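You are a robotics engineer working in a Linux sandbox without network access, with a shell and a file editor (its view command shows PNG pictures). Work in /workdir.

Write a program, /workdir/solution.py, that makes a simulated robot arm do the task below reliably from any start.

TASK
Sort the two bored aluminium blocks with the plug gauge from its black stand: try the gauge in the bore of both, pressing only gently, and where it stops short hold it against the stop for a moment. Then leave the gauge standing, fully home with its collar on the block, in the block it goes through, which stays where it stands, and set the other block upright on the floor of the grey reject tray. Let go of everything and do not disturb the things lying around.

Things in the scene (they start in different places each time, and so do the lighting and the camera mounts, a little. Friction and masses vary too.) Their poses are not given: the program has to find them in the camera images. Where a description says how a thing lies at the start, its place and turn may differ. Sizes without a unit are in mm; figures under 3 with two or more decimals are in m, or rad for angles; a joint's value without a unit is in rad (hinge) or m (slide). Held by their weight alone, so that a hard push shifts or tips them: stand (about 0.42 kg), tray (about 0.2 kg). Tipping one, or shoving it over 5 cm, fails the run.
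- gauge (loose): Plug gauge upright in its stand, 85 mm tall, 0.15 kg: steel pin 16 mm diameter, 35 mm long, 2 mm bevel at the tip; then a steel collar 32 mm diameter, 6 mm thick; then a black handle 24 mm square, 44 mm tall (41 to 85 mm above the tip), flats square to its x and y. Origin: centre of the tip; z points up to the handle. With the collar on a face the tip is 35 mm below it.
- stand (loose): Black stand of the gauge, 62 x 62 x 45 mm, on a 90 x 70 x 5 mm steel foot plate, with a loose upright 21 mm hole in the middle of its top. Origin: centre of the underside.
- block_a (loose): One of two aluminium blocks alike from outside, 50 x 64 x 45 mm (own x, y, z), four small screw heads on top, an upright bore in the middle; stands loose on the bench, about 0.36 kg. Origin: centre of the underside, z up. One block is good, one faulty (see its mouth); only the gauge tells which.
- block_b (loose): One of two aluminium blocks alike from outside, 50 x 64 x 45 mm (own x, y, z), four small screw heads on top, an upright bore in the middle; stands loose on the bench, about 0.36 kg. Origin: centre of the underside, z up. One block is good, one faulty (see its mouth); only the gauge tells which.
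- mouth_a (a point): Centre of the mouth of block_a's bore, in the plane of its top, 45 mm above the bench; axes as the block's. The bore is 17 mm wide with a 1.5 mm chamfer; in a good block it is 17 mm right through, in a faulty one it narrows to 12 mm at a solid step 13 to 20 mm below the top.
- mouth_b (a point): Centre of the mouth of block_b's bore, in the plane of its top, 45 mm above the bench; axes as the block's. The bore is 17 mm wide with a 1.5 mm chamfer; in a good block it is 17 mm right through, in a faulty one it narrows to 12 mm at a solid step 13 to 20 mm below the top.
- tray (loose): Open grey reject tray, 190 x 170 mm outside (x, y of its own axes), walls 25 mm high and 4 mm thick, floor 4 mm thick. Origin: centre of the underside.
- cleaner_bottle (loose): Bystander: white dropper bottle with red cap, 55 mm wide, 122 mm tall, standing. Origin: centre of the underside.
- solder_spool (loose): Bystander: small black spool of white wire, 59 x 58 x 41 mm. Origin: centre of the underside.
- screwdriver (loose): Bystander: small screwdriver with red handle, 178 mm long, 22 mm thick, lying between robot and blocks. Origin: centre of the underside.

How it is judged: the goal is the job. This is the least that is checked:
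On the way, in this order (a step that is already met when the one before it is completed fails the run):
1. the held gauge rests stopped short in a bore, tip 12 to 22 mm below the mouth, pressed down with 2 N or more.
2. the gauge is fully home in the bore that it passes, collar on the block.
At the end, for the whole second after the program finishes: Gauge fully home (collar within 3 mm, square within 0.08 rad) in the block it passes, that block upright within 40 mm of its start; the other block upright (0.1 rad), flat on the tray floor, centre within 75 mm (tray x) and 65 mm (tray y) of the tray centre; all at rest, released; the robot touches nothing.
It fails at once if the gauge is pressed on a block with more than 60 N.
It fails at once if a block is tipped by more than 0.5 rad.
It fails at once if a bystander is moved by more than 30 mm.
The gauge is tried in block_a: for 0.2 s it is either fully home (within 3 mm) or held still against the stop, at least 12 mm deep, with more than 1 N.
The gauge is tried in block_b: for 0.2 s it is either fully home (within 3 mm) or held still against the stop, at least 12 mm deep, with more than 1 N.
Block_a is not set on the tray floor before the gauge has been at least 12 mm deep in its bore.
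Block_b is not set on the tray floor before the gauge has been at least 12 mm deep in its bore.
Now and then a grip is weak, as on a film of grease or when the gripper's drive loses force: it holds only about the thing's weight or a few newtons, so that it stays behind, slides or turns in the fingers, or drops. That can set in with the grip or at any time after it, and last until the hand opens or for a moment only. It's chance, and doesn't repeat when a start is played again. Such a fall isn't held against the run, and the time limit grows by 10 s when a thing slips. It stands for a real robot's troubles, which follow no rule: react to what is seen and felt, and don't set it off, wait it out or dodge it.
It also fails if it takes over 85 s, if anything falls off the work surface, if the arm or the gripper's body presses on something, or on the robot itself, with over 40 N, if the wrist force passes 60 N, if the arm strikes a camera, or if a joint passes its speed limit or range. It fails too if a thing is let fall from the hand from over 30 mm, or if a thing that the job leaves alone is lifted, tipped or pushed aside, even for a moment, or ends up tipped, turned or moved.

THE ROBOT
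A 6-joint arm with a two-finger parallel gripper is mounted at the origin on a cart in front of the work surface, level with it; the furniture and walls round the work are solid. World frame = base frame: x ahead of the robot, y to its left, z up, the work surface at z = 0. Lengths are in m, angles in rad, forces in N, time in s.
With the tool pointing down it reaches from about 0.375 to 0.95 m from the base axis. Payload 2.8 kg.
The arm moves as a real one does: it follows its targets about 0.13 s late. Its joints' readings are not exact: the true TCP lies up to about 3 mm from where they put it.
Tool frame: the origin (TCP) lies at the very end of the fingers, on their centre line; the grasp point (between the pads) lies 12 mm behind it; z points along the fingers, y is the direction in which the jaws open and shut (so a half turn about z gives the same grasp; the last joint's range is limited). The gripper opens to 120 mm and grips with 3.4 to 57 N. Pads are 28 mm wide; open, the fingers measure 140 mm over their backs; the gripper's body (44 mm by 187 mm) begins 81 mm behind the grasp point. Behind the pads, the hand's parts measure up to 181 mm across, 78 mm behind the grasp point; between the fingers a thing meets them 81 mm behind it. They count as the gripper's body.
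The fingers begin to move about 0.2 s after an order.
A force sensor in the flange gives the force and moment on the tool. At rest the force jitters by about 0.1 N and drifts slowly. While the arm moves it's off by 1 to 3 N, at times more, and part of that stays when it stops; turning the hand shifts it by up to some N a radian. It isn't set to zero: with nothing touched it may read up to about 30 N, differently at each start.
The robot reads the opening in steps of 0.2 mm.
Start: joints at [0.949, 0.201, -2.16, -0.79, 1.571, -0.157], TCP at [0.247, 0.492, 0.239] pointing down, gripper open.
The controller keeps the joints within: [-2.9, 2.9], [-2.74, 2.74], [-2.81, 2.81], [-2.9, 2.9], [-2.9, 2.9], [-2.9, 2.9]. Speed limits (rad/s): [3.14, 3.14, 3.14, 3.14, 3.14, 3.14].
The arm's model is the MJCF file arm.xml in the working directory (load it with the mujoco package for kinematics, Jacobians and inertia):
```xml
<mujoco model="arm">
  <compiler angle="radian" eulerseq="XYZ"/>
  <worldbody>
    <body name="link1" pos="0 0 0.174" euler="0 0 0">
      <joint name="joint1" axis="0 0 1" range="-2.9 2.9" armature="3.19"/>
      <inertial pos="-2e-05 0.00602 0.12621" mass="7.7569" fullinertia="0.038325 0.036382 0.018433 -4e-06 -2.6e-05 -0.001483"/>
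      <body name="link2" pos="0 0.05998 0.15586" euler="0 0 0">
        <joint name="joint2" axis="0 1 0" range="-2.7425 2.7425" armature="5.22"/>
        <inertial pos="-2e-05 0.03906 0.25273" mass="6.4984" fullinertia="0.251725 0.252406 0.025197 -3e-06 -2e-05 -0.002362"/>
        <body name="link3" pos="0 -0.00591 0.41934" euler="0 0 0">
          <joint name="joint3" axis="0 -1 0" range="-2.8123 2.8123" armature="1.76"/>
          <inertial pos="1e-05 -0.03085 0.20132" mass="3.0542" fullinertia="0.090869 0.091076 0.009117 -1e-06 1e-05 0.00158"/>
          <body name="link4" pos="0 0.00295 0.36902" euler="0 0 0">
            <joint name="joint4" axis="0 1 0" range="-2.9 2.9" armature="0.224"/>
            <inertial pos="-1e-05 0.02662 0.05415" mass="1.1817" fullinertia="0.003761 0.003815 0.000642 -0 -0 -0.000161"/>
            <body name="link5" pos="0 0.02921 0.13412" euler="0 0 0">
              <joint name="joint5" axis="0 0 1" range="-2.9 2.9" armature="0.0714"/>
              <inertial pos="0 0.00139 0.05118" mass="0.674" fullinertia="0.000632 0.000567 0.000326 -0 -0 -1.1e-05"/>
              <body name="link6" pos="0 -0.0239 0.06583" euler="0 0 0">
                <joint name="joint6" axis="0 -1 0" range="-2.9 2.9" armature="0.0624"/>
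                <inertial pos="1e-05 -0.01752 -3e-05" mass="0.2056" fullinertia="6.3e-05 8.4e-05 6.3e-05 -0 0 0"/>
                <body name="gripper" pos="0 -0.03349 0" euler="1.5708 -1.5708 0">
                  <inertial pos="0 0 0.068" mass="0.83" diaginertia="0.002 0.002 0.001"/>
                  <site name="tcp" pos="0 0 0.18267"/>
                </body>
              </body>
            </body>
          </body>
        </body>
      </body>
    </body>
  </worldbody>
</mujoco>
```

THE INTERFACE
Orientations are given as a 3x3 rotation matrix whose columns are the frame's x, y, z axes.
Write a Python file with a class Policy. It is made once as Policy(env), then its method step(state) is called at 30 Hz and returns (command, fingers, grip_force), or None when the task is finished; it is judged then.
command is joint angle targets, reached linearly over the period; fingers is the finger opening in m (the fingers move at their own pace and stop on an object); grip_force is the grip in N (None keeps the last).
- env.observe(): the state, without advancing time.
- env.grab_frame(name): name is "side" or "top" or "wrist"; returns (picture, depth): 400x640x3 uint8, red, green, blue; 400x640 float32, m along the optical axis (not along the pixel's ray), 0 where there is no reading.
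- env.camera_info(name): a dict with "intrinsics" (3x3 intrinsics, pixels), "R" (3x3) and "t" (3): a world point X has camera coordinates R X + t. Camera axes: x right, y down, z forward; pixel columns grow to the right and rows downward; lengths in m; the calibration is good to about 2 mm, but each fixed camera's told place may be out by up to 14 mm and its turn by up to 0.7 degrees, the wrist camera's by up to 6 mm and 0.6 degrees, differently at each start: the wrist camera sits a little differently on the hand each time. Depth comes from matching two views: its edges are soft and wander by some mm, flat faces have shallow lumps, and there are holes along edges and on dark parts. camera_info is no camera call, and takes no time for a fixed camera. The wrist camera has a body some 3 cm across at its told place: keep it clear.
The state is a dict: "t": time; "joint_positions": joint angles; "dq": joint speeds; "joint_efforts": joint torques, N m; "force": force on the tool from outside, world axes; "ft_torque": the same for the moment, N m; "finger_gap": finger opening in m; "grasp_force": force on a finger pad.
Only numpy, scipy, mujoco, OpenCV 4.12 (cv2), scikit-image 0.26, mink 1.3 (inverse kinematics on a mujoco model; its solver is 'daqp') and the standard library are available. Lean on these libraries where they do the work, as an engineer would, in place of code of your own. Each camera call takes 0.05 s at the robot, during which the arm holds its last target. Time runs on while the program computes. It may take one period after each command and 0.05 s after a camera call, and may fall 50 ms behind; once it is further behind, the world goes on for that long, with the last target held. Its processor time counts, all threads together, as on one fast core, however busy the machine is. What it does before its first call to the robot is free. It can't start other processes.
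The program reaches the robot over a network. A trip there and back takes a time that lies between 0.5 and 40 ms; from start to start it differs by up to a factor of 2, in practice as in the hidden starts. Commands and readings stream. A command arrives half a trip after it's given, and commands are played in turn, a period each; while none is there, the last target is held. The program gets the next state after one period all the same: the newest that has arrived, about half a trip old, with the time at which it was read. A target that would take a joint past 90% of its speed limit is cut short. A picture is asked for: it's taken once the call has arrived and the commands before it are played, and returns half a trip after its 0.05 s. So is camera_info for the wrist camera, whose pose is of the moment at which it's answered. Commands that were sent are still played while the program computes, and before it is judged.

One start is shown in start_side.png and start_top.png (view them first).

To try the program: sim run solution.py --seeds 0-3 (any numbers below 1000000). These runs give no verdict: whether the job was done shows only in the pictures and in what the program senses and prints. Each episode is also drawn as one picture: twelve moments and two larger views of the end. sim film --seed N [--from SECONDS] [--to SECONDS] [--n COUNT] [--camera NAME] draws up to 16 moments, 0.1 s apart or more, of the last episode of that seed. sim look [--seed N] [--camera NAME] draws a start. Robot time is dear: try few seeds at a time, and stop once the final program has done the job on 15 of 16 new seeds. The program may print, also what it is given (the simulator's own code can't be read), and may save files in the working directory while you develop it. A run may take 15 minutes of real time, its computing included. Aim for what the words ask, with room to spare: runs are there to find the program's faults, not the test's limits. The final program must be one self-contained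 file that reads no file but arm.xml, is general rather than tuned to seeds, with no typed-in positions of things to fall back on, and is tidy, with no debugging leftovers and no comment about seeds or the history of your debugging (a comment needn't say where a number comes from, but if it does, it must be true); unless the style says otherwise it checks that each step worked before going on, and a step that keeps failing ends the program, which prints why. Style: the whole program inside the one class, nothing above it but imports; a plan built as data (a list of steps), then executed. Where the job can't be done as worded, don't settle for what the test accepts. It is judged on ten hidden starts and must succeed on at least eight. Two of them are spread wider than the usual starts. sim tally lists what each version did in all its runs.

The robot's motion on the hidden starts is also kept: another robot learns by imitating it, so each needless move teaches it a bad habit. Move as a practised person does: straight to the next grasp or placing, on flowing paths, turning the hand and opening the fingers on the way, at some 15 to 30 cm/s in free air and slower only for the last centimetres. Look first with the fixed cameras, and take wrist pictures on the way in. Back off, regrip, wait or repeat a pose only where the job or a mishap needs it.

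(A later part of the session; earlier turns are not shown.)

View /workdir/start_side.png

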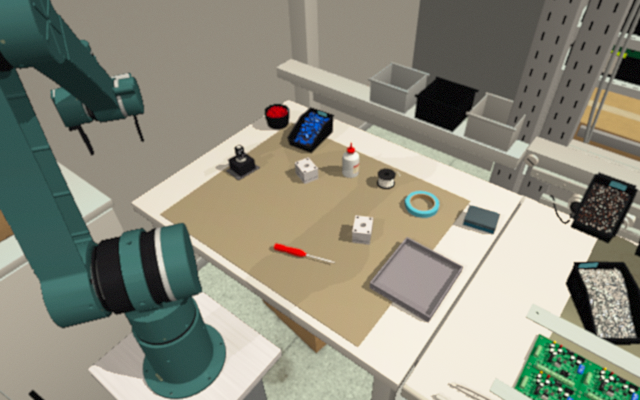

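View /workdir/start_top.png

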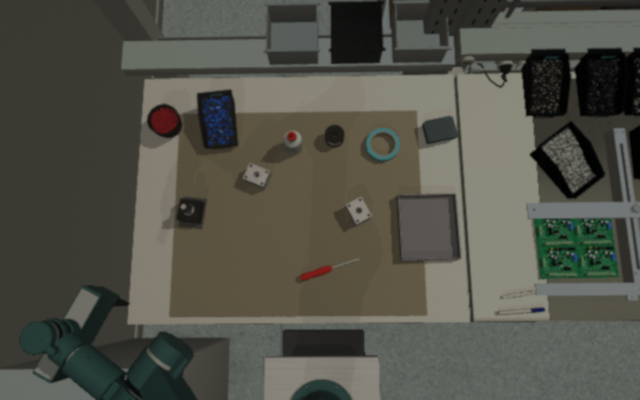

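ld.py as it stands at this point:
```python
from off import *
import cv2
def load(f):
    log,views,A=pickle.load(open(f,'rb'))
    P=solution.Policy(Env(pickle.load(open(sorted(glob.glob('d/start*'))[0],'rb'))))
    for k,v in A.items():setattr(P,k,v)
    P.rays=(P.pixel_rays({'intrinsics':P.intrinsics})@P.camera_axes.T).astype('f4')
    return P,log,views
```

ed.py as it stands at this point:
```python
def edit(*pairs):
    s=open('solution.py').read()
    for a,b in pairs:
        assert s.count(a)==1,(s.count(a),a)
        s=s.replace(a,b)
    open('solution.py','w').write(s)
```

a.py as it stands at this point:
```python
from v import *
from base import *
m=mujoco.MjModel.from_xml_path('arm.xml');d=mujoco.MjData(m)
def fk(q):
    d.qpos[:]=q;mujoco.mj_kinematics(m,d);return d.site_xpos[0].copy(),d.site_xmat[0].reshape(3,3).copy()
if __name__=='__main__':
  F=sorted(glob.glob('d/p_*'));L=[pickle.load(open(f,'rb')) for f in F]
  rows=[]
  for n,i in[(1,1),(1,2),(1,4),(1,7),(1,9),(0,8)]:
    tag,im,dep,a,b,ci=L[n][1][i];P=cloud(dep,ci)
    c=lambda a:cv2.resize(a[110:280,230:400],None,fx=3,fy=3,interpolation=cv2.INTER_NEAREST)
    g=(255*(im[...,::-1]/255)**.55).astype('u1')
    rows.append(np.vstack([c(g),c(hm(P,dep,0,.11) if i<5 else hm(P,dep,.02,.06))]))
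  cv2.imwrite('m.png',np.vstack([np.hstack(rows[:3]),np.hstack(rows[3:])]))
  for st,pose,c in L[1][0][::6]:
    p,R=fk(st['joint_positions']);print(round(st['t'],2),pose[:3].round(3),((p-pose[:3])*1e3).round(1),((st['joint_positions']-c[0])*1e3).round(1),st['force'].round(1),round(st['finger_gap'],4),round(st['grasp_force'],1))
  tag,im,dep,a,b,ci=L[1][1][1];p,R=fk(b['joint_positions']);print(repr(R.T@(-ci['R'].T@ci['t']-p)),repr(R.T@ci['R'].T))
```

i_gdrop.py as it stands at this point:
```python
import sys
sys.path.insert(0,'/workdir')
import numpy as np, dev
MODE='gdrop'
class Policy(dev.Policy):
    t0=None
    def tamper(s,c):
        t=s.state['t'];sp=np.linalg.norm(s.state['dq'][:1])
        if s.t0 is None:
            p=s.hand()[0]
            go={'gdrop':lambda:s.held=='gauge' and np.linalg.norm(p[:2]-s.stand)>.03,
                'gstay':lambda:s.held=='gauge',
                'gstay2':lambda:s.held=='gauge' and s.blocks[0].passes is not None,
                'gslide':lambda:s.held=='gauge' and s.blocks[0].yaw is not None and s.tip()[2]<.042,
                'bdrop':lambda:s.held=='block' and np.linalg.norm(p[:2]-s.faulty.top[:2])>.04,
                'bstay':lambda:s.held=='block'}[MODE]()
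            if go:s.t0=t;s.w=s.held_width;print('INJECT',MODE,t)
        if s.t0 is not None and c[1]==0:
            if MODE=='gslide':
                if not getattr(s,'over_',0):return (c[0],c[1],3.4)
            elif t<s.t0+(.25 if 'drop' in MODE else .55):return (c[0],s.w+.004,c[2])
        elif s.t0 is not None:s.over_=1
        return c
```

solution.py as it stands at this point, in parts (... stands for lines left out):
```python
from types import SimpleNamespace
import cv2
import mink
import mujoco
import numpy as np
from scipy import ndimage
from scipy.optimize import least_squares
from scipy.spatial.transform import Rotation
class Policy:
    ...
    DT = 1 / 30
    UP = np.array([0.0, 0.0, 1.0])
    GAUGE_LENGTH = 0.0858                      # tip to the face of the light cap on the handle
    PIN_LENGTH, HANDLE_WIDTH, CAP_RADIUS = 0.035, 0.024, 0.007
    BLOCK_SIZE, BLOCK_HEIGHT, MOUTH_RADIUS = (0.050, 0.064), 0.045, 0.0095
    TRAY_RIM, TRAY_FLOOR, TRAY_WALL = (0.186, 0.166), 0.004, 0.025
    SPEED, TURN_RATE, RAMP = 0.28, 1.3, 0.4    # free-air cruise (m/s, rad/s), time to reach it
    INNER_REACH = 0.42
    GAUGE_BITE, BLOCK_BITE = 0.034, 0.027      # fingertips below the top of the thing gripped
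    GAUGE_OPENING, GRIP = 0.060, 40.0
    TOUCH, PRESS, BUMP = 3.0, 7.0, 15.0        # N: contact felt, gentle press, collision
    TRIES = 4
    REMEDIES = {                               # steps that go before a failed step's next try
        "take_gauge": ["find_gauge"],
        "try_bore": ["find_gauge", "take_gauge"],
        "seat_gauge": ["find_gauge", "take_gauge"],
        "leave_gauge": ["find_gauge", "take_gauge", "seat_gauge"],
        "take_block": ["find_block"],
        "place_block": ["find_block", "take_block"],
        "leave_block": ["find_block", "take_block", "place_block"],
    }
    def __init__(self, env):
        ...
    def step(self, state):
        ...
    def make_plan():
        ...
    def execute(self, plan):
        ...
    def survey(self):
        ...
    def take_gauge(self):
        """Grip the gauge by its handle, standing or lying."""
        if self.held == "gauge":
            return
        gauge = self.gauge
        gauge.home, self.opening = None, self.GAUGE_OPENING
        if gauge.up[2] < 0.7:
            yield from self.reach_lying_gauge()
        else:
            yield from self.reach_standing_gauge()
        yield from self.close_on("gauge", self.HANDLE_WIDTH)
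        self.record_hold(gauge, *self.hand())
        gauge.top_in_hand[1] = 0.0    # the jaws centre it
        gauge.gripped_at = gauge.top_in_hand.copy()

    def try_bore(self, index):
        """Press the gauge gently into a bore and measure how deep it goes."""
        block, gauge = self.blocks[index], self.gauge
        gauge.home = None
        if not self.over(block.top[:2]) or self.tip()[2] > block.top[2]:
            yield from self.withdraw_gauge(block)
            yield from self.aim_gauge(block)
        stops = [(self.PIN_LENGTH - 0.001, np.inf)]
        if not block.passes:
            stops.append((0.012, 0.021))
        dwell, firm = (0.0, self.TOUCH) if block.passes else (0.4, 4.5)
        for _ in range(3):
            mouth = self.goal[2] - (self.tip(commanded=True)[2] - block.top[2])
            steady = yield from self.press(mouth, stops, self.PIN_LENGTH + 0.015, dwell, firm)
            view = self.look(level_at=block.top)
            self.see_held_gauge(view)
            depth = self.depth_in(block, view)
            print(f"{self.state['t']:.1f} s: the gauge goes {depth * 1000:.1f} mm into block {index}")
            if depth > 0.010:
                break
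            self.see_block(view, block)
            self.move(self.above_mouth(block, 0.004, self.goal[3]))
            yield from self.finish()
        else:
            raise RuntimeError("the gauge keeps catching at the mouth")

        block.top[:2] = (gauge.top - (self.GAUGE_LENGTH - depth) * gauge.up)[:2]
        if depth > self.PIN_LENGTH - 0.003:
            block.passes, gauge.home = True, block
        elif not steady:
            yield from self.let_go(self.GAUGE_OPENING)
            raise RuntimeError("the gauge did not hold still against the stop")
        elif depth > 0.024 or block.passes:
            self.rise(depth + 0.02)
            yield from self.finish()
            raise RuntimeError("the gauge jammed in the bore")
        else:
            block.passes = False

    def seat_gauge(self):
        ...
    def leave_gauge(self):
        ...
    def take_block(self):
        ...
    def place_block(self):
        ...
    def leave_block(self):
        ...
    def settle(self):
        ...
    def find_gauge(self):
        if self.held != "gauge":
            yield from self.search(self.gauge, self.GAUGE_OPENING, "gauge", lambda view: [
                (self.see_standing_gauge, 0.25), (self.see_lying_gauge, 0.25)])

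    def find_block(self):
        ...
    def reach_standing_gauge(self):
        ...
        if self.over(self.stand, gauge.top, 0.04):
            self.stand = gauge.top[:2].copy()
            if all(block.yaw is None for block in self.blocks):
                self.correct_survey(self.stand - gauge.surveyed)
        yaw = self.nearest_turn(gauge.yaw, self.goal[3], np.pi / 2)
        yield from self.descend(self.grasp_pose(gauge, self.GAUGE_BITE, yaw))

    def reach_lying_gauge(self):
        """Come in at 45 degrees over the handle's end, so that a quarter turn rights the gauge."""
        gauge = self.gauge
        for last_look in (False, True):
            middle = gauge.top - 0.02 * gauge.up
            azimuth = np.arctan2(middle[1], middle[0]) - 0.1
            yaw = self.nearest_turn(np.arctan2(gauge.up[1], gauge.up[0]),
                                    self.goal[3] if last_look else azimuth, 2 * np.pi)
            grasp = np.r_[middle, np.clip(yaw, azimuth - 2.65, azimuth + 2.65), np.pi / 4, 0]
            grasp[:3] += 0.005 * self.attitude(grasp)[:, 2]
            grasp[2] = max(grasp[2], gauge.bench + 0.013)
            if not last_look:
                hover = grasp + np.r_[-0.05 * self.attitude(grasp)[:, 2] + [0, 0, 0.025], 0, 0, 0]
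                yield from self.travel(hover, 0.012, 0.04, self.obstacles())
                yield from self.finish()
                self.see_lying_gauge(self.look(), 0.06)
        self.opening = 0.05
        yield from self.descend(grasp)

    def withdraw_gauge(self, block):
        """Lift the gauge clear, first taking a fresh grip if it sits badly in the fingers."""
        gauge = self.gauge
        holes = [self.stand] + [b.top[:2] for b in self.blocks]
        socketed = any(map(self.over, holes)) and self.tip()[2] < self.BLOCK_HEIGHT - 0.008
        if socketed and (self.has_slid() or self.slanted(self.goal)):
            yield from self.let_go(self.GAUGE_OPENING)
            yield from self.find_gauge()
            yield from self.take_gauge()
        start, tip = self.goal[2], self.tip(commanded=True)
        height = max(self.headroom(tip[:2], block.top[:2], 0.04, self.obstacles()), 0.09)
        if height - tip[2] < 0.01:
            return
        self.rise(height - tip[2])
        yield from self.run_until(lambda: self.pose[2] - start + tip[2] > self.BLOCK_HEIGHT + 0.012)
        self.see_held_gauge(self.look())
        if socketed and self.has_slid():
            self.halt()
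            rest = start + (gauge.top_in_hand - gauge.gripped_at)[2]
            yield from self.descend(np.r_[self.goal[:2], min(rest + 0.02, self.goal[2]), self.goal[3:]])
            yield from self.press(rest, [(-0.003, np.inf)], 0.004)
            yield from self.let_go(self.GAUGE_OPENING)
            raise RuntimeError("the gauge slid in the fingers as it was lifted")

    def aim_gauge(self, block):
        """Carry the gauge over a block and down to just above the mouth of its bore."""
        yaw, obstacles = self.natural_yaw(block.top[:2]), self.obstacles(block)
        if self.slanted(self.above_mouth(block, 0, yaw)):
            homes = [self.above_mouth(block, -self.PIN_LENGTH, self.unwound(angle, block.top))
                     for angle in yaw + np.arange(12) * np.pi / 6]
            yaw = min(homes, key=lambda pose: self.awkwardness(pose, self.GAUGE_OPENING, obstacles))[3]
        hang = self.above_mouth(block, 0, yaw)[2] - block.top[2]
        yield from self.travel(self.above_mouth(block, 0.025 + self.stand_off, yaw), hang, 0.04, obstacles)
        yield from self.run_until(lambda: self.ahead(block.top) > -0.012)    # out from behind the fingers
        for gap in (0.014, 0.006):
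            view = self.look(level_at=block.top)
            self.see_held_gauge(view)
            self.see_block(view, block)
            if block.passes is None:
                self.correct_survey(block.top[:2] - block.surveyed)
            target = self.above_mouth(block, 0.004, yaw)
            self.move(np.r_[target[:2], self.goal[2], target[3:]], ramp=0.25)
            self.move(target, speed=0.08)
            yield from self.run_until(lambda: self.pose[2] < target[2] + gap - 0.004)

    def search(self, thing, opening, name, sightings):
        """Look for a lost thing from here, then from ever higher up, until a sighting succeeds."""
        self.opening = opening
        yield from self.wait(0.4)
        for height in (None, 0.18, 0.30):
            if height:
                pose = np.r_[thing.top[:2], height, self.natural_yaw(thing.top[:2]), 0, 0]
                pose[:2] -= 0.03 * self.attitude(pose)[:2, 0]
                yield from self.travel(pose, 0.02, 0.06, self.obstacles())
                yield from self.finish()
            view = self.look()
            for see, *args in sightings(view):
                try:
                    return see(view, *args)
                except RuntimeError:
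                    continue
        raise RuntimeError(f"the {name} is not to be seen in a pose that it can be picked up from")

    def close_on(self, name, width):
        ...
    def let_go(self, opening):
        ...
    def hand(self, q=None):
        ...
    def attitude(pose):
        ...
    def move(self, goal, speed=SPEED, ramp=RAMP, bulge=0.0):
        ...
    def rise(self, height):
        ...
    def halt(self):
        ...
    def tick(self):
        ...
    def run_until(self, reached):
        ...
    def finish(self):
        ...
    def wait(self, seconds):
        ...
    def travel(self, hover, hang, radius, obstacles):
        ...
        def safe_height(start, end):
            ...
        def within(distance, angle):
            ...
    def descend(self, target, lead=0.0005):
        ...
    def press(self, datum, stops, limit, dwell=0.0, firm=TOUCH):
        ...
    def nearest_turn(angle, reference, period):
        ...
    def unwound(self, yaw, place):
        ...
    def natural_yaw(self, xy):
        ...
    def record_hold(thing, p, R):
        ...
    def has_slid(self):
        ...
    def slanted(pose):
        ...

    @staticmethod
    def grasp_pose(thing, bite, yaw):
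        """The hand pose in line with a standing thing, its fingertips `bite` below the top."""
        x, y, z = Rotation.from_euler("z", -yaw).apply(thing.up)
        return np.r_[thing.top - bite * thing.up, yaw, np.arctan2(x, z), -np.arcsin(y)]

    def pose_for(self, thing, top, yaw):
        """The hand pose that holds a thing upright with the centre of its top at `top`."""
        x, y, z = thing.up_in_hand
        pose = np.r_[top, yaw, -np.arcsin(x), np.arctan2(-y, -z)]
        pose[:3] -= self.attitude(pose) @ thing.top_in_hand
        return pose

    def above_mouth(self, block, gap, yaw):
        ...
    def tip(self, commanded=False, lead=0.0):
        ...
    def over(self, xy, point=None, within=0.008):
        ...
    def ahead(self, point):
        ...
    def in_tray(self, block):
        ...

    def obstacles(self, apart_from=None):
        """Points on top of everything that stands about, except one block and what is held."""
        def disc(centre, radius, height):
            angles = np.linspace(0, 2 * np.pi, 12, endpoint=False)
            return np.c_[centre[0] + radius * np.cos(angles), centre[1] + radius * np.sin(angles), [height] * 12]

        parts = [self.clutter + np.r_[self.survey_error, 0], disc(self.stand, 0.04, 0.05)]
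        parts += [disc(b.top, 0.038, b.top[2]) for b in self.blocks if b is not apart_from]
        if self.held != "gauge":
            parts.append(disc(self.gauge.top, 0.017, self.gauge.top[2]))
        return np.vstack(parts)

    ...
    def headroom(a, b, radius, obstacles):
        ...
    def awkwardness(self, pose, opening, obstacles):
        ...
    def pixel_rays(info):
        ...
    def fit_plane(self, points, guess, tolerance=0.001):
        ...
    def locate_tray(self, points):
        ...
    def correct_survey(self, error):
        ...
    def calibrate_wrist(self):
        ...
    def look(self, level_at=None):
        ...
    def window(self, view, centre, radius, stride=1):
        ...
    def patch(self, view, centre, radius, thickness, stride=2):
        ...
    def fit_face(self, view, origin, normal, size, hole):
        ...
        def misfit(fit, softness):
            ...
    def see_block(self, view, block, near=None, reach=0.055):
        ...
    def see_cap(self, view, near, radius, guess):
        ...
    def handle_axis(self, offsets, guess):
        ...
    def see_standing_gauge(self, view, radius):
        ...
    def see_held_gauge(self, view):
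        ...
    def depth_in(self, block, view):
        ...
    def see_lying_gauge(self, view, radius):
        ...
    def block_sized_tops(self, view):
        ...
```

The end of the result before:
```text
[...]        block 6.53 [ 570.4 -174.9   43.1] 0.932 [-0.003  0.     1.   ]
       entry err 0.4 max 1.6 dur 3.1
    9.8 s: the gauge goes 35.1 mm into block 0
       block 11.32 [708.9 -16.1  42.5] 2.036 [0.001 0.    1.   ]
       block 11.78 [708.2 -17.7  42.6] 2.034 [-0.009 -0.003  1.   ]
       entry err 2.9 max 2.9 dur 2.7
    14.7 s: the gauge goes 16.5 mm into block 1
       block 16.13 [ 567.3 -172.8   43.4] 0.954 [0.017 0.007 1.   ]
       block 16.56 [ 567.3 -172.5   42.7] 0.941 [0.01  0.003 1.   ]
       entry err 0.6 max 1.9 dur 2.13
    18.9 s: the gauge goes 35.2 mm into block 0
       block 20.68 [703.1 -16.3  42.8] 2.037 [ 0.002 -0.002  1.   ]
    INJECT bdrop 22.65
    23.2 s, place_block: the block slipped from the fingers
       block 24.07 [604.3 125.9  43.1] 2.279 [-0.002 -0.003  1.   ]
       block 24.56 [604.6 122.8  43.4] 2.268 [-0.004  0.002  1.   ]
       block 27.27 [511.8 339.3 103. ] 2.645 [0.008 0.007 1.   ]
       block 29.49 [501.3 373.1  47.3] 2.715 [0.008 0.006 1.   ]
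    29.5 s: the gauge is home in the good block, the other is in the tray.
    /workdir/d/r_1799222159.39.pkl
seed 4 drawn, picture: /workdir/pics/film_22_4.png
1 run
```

```bash
cd /workdir; python - <<'E'
from ld import *
I=[]
for f,ts in(('d/r_1799222037.30.pkl',(8.17,9.88,12.03,14.4,14.81,16.79,17.95,19.8,25.74)),('d/r_1799222037.55.pkl',(6.72,10.39,11.22))):
    P,log,views=load(f)
    for t,v,n in views:
        if min(abs(t-x) for x in ts)<.03:
            im=cv2.cvtColor((255*(v.grey/255)**.7).astype('u1'),cv2.COLOR_GRAY2BGR)[60:380,140:500];im=cv2.resize(im,None,fx=1.4,fy=1.4)
            cv2.putText(im,f'{t:.2f}',(5,20),0,.7,(0,0,255));I.append(im)
I=(I+I)[:12]
cv2.imwrite('m.png',np.vstack([np.hstack(I[k:k+4]) for k in(0,4,8)]))
E
sim film --seed 6 --from 8 --to 20 --n 12 --camera side
```

View /workdir/m.png

```text
picture: /workdir/pics/part_0_6.png
```

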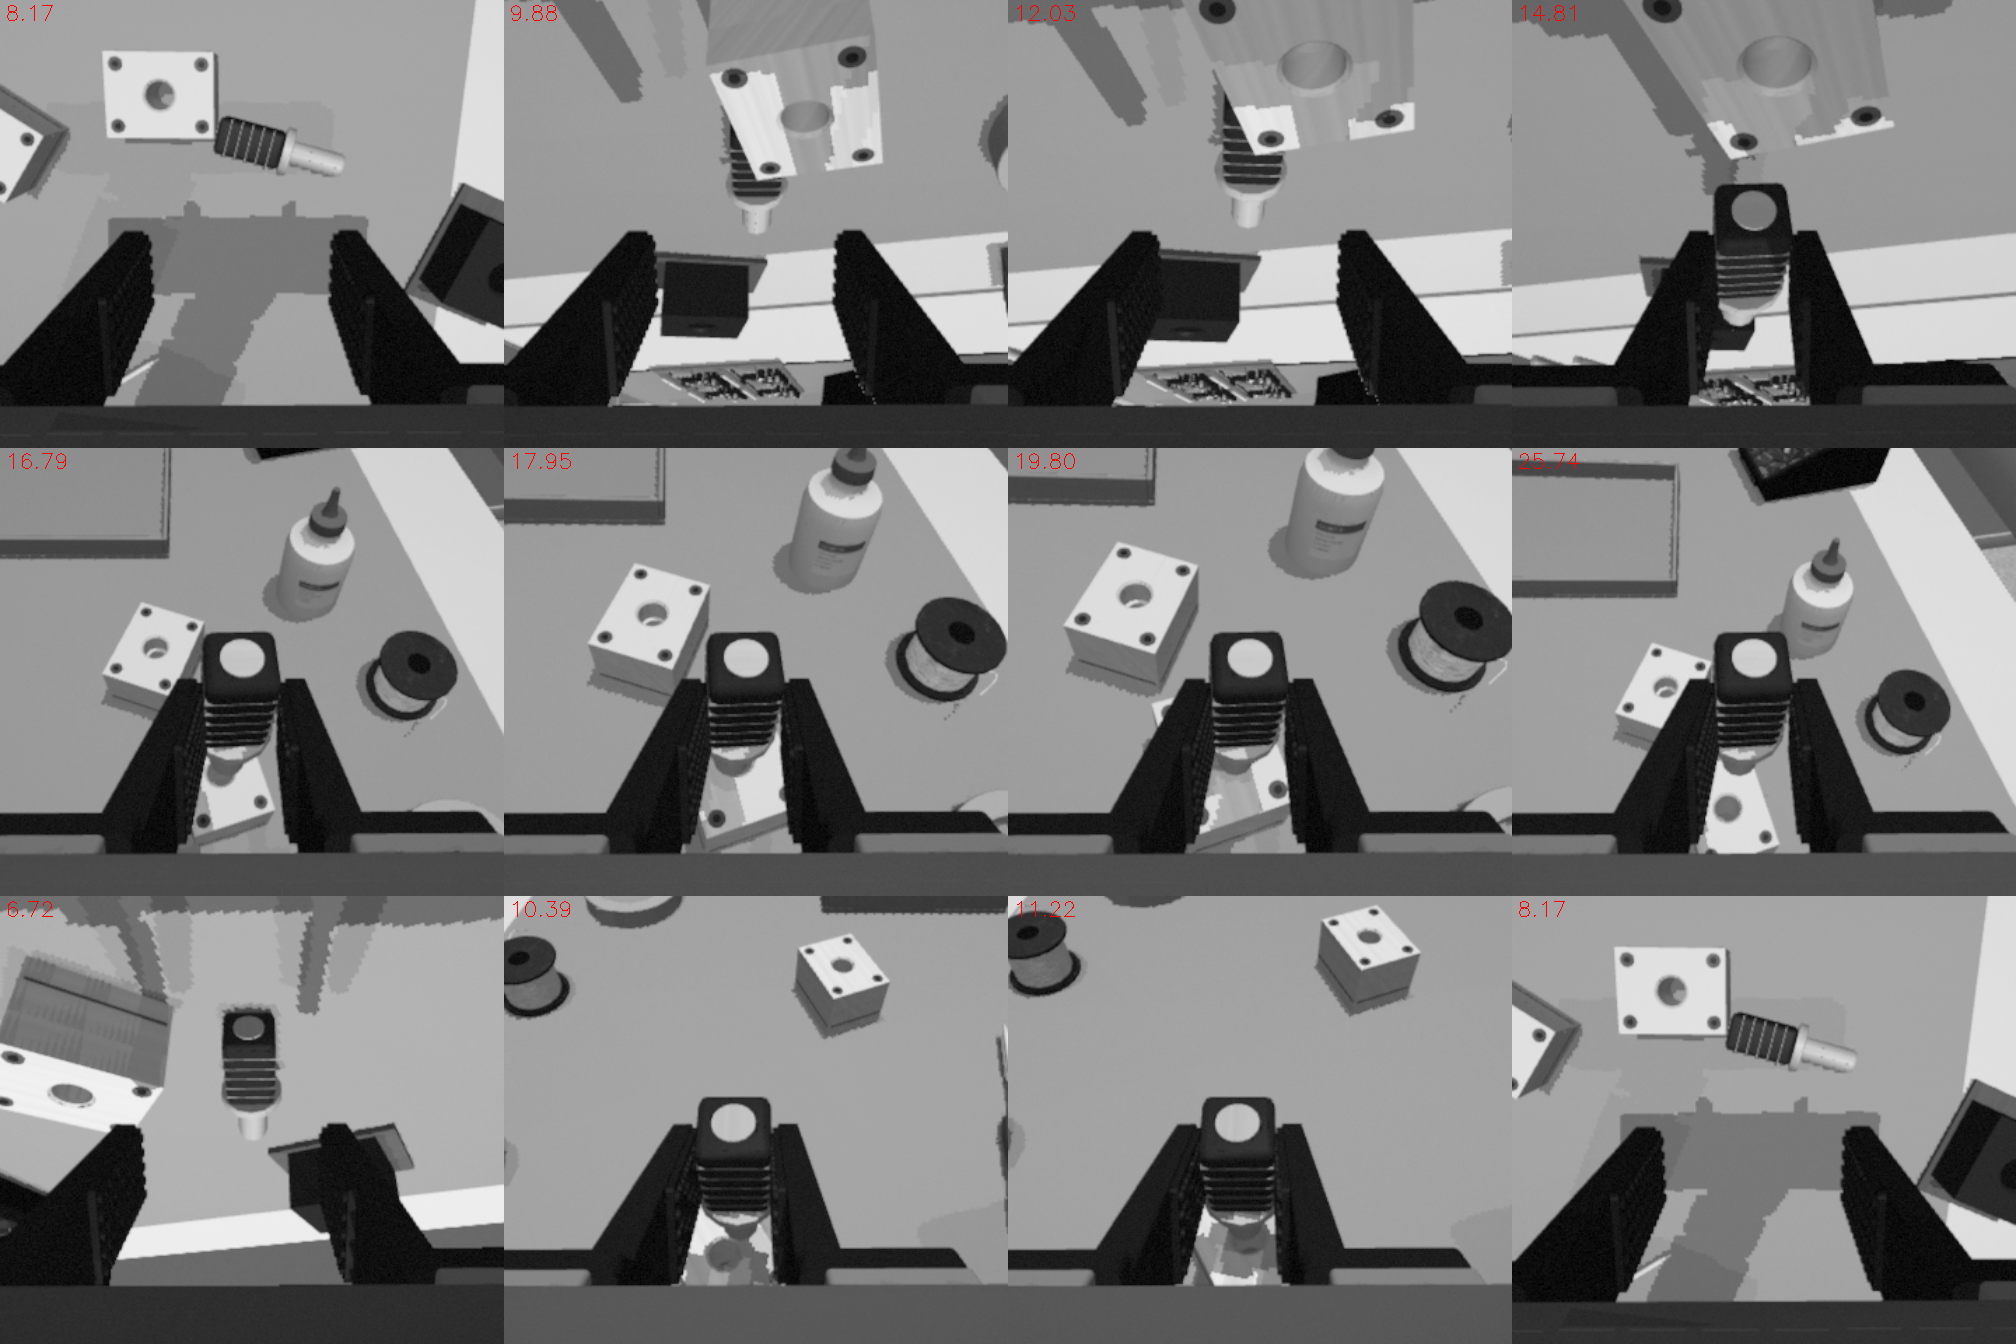

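```bash
cd /workdir; python - <<'E'
from ed import edit
s=open('solution.py').read()
def between(a,b):
    i=s.index(a);return s[i:s.index(b,i)]
edit(
("""            yield from self.reach_lying_gauge()
""","""            if self.awkwardness(self.lying_grasp(gauge.top, gauge.up), 0.05, self.obstacles(gauge)) > 4:
                yield from self.shift_lying_gauge()
            yield from self.reach_lying_gauge(np.pi / 4)
"""),
(between("    def reach_lying_gauge","    def withdraw_gauge"),
'''    def reach_lying_gauge(self, pitch):
        """Come in over the handle's end; from a pitch of 45 degrees a quarter turn rights the gauge."""
        gauge, self.opening = self.gauge, 0.046
        hover = self.lying_grasp(gauge.top, gauge.up, pitch)
        hover[:3] += [0, 0, 0.025] - 0.05 * self.attitude(hover)[:, 2]
        yield from self.travel(hover, 0.012, 0.04, self.obstacles(gauge))
        yield from self.finish()
        self.see_lying_gauge(self.look(), 0.06)
        grasp = self.lying_grasp(gauge.top, gauge.up, pitch)
        grasp[3] = self.nearest_turn(grasp[3], hover[3], np.pi)
        yield from self.descend(grasp)

    def shift_lying_gauge(self):
        """Lay a gauge that is hemmed in, or points the wrong way, where the slanted hand can get it."""
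        gauge, obstacles = self.gauge, self.obstacles(self.gauge)
        yield from self.reach_lying_gauge(0.0)
        yield from self.close_on("gauge", self.HANDLE_WIDTH)
        grasp, angles = self.goal.copy(), np.arange(-6, 6) * np.pi / 6
        spots = [grasp[:2] + r * np.array([np.cos(a), np.sin(a)]) for r in (0, 0.05, 0.1, 0.15) for a in angles]
        spot = max((xy for xy in spots if self.INNER_REACH < xy[0] and np.linalg.norm(xy) < 0.8), key=lambda xy: min(
            np.linalg.norm(obstacles[:, :2] - xy, axis=1).min(), 0.08) - 0.1 * np.linalg.norm(xy - grasp[:2]))
        options = []
        for turn in angles:
            up = Rotation.from_euler("z", turn).apply(gauge.up)
            top, pose = np.r_[spot, gauge.top[2]] + 0.02 * up, np.r_[spot, grasp[2], grasp[3] + turn, 0, 0]
            cost = self.awkwardness(self.lying_grasp(top, up), 0.05, obstacles) + self.awkwardness(pose, 0.05, obstacles)
            options.append((cost, turn, top, up, pose))
        _, _, top, up, pose = min(options)
        self.rise(0.06)
        yield from self.travel(pose + [0, 0, 0.03, 0, 0, 0], 0.015, 0.07, obstacles)
        yield from self.descend(pose + [0, 0, 0.001, 0, 0, 0])
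        gauge.top, gauge.up = top, up
        yield from self.let_go(0.046)

'''),
("""    def pose_for(self""",'''    def lying_grasp(self, top, up, pitch=np.pi / 4):
        """The hand pose on a lying gauge's handle, with the camera over the handle's end."""
        middle, yaw = top - 0.02 * up, np.arctan2(up[1], up[0])
        yaw = self.unwound(yaw, middle) if pitch else self.nearest_turn(yaw, self.natural_yaw(middle), np.pi)
        grasp = np.r_[middle, yaw, pitch, 0]
        grasp[:3] += 0.005 * self.attitude(grasp)[:, 2]
        grasp[2] = max(grasp[2], self.gauge.bench + 0.005 + 0.012 * np.sin(pitch))
        return grasp

    def pose_for(self'''),
("""        if self.held != "gauge":
            parts.append""","""        if self.held != "gauge" and apart_from is not self.gauge:
            parts.append"""),
("except one block and what is held","except one thing and what is held"),
("disc(self.stand, 0.04, 0.05)]","disc(self.stand, 0.04, 0.05),\n                 disc(self.tray.centre + self.survey_error, 0.1, self.TRAY_WALL)]"),
(between("        if self.slanted(self.above_mouth(block, 0, yaw)):","        hang = self.above"),
"""        if self.slanted(self.above_mouth(block, 0, yaw)):
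            yield from self.aim_slanted_gauge(block)
            return
"""),
("""    def search(self""",'''    def aim_slanted_gauge(self, block):
        """A slanted hand hides what is under the gauge, so sight the block from beside it."""
        obstacles = self.obstacles(block)
        homes = [self.above_mouth(block, -self.PIN_LENGTH, self.unwound(yaw, block.top))
                 for yaw in self.goal[3] + np.arange(12) * np.pi / 6]
        yaw = min(homes, key=lambda pose: self.awkwardness(pose, self.GAUGE_OPENING, obstacles))[3]
        beside = self.above_mouth(block, 0.035, yaw)
        hang = beside[2] - block.top[2] - 0.035
        ahead, across = np.array([[np.cos(yaw), np.sin(yaw)], [-np.sin(yaw), np.cos(yaw)]])
        beside[:2] += 0.07 * across * np.copysign(1, across @ beside[:2]) - 0.04 * ahead
        yield from self.travel(beside, hang, 0.04, obstacles)
        yield from self.finish()
        yield from self.wait(0.2)
        view = self.look(level_at=block.top)
        self.see_held_gauge(view)
        self.see_block(view, block)
        yield from self.travel(self.above_mouth(block, 0.015, yaw), hang, 0.04, obstacles)
        yield from self.descend(self.above_mouth(block, 0.005, yaw))

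    def search(self'''),
("""            self.see_block(view, block)
            self.move(self.above_mouth(block, 0.004, self.goal[3]))
""","""            if self.slanted(self.goal):
                self.rise(0.02)
                yield from self.aim_slanted_gauge(block)
                continue
            self.see_block(view, block)
            self.move(self.above_mouth(block, 0.004, self.goal[3]))
"""),
)
E
rm d/r_*; sim run i_gdrop.py --seeds 6 ; sim run i_gdrop.py --seeds 8-9 | grep -v '  held'
```

```text
seed 6: ran (53.56 s, 0.19 s of it while the program computed)
  peaks (forces smoothed over 0.04 s; joint_speed as a share of its limit): {'wrist_N': 13.34, 'joint_speed': 0.57}
  printed:
       gauge 3.6 [ 536.6 -321.3   95.9] [ 0.012 -0.047  0.999] 1.286
       gauge 4.06 [ 536.5 -320.8   95. ] [-0.003 -0.062  0.998] 2.823
       held 5.38 [ -0.3   0.1 -34.9] [-0.022  0.001 -1.   ]
    INJECT gdrop 5.8083
    6.4 s, try_bore: the gauge slipped from the fingers
       lying 7.22 [ 619.4 -121.5   14.8] [0.277 0.961 0.   ]
       lying 8.76 [ 619.3 -130.6   15.9] [0.318 0.948 0.   ]
       lying 13.52 [ 507.3 -126.9   16. ] [-0.221  0.975  0.   ]
       held 15.07 [ 17.2   0.1 -14.8] [ 0.747  0.019 -0.664]
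       held 17.28 [ 17.2   0.2 -14.7] [ 0.749  0.022 -0.662]
       block 17.28 [ 646.  -102.4   44.5] 0.05 [ 0.005 -0.009  1.   ]
       entry err 0.0 max 0.0 dur 1.0
       held 19.24 [ 17.2   0.1 -14.7] [ 0.747  0.018 -0.665]
    19.2 s: the gauge goes 0.5 mm into block 0
       held 20.32 [ 17.2   0.2 -14.6] [ 0.748  0.015 -0.664]
       block 20.32 [ 642.6 -103.2   44.4] 0.06 [-0.002  0.007  1.   ]
       entry err 1.0 max 1.5 dur 2.63
       held 23.91 [ 17.2   0.1 -14.7] [ 0.748  0.014 -0.663]
    23.9 s: the gauge goes 35.0 mm into block 0
       gauge 24.67 [ 643.2 -104.5   95.9] [-0.005 -0.009  1.   ] 2.844
       gauge 25.85 [ 643.6 -103.5   96.8] [-0.005  0.008  1.   ] 1.288
       gauge 26.3 [ 643.7 -102.7   96.8] [0.003 0.002 1.   ] 1.308
       held 27.62 [  0.4   0.1 -34.3] [-0.003  0.001 -1.   ]
       held 28.27 [  0.4  -0.  -34.3] [-0.006 -0.002 -1.   ]
       block 28.27 [615.4  12.3  46.1] 2.592 [-0.005  0.     1.   ]
       held 28.69 [  0.4  -0.  -34.3] [-0.003  0.001 -1.   ]
       block 28.69 [616.2  12.   46.4] 2.603 [0.001 0.004 1.   ]
       entry err 0.5 max 0.9 dur 6.9
       held 35.77 [ -1.7  -0.  -45.9] [-0.032  0.007 -0.999]
    35.8 s: the gauge goes 16.2 mm into block 1
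    36.1 s, try_bore: the gauge did not hold still against the stop
       gauge 36.93 [611.4   6.6 116.1] [-0.056 -0.068  0.996] -0.07
       entry err 0.0 max 4.0 dur 2.53
       held 40.38 [  0.5  -0.  -42.5] [-0.001  0.002 -1.   ]
    40.4 s: the gauge goes 16.4 mm into block 1
       gauge 41.13 [611.7   6.6 116. ] [-0.057 -0.073  0.996] -0.074
       held 42.36 [  0.4  -0.4 -34.8] [ 0.014 -0.023 -1.   ]
       held 43.17 [  0.2  -0.5 -34.8] [ 0.011 -0.023 -1.   ]
       block 43.17 [ 642.7 -101.4   46.1] 0.023 [-0.004  0.006  1.   ]
       held 43.62 [  0.3  -0.5 -34.7] [ 0.009 -0.023 -1.   ]
       block 43.62 [ 642.5 -101.6   46.2] 0.014 [-0.002  0.005  1.   ]
       entry err 0.5 max 1.5 dur 2.0
       held 45.81 [  0.4  -0.5 -34.8] [ 0.006 -0.026 -1.   ]
    45.8 s: the gauge goes 34.9 mm into block 0
       block 47.25 [615.9  13.9  46.4] 2.586 [ 0.004 -0.003  1.   ]
       block 50.1 [568.3 200.6 100. ] 2.898 [0.012 0.005 1.   ]
       block 52.26 [566.5 234.1  50.4] 2.958 [0.003 0.002 1.   ]
    52.3 s: the gauge is home in the good block, the other is in the tray.
    /workdir/d/r_1799222576.72.pkl
seed 6 drawn, picture: /workdir/pics/film_23_6.png
1 run
seed 8: ran (41.02 s, 0.14 s of it while the program computed)
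  peaks (forces smoothed over 0.04 s; joint_speed as a share of its limit): {'wrist_N': 43.43, 'joint_speed': 0.43}
  printed:
       gauge 1.52 [456.6 323.1  95.3] [0.032 0.003 0.999] 1.809
       gauge 1.97 [455.4 324.6  95.2] [0.003 0.009 1.   ] 1.824
    INJECT gdrop 3.75
    4.4 s, try_bore: the gauge's handle is not where it was expected
    4.4 s: the gauge slipped from the fingers
       lying 4.83 [481.6 163.3  14.1] [0.025 1.    0.   ]
       lying 6.41 [479.5 124.1  14.7] [-0.138 -0.99   0.   ]
    7.6 s, take_gauge: the hand met something on its way down
       lying 8.43 [480.  124.5  14.7] [-0.136 -0.991  0.   ]
       lying 8.98 [480.  124.4  14.7] [-0.134 -0.991  0.   ]
    10.2 s, take_gauge: the hand met something on its way down
       lying 11.0 [480.3 124.5  14.6] [-0.121 -0.993  0.   ]
       lying 11.6 [479.2 124.1  14.7] [-0.139 -0.99   0.   ]
       lying 16.48 [478.  -26.2  15.2] [-0.145 -0.989  0.   ]
       block 20.29 [526.  106.9  43.4] 1.982 [-0.004  0.011  1.   ]
       entry err 1.8 max 1.8 dur 2.17
    23.4 s: the gauge goes 16.6 mm into block 0
       gauge 24.16 [526.3 105.6 113.2] [ 0.    -0.011  1.   ] 1.964
       gauge 25.38 [525.3 106.5 114. ] [-0.012 -0.021  1.   ] 1.957
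       gauge 25.83 [526.2 105.7 114.2] [-0.017 -0.006  1.   ] 1.846
       block 28.13 [628.3 -92.6  44.8] 0.278 [-0.     0.001  1.   ]
       block 28.56 [628.8 -91.8  44.1] 0.263 [-0.     0.001  1.   ]
       entry err 1.4 max 1.5 dur 3.73
    32.5 s: the gauge goes 35.2 mm into block 1
       block 34.31 [524.6 105.7  45. ] 1.989 [-0.001  0.001  1.   ]
       block 37.6 [ 465.1 -285.2  104.7] 1.231 [ 0.005 -0.006  1.   ]
       block 39.72 [ 462.8 -316.    48.5] 1.183 [ 0.003 -0.032  0.999]
    39.7 s: the gauge is home in the good block, the other is in the tray.
    /workdir/d/r_1799222782.19.pkl
seed 9: ran (36.28 s, 0.1 s of it while the program computed)
  peaks (forces smoothed over 0.04 s; joint_speed as a share of its limit): {'wrist_N': 7.5, 'joint_speed': 0.73}
  printed:
       gauge 3.52 [ 522.7 -315.4   96.6] [-0.007 -0.071  0.997] 1.074
       gauge 3.98 [ 522.4 -314.    96.6] [ 0.002 -0.06   0.998] 0.997
    INJECT gdrop 5.7333
    6.3 s, try_bore: the gauge slipped from the fingers
       lying 7.15 [580.8 -82.8  16.4] [0.44  0.898 0.   ]
       lying 8.63 [580.9 -82.4  16.3] [0.445 0.895 0.   ]
       lying 13.62 [ 545.4 -184.9   14. ] [0.997 0.078 0.   ]
       block 17.39 [542.5 -40.4  46.6] 0.993 [-0.006  0.002  1.   ]
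       entry err 0.4 max 0.7 dur 1.73
    20.1 s: the gauge goes 16.3 mm into block 0
       gauge 20.82 [538.3 -35.3 116.7] [-0.071  0.063  0.995] 0.623
       gauge 22.02 [539.6 -34.5 116.3] [-0.061  0.071  0.996] 0.587
       gauge 22.47 [540.9 -33.8 116.1] [-0.062  0.07   0.996] 0.577
       block 24.8 [682.5 151.   46.4] 1.903 [-0.004 -0.002  1.   ]
       block 25.19 [682.3 150.5  46.3] 1.903 [0.001 0.004 1.   ]
       entry err 1.3 max 1.3 dur 2.63
    28.0 s: the gauge goes 34.9 mm into block 1
       block 29.88 [544.6 -39.2  46.8] 0.995 [0.005 0.001 1.   ]
       block 32.8 [436.4 233.5 101.2] 1.55 [ 0.003 -0.009  1.   ]
       block 34.98 [429.6 268.3  51.3] 1.604 [-0.001 -0.006  1.   ]
    35.0 s: the gauge is home in the good block, the other is in the tray.
    /workdir/d/r_1799222785.25.pkl
seed 8 drawn, picture: /workdir/pics/film_25_8.png
seed 9 drawn, picture: /workdir/pics/film_25_9.png
2 run
```

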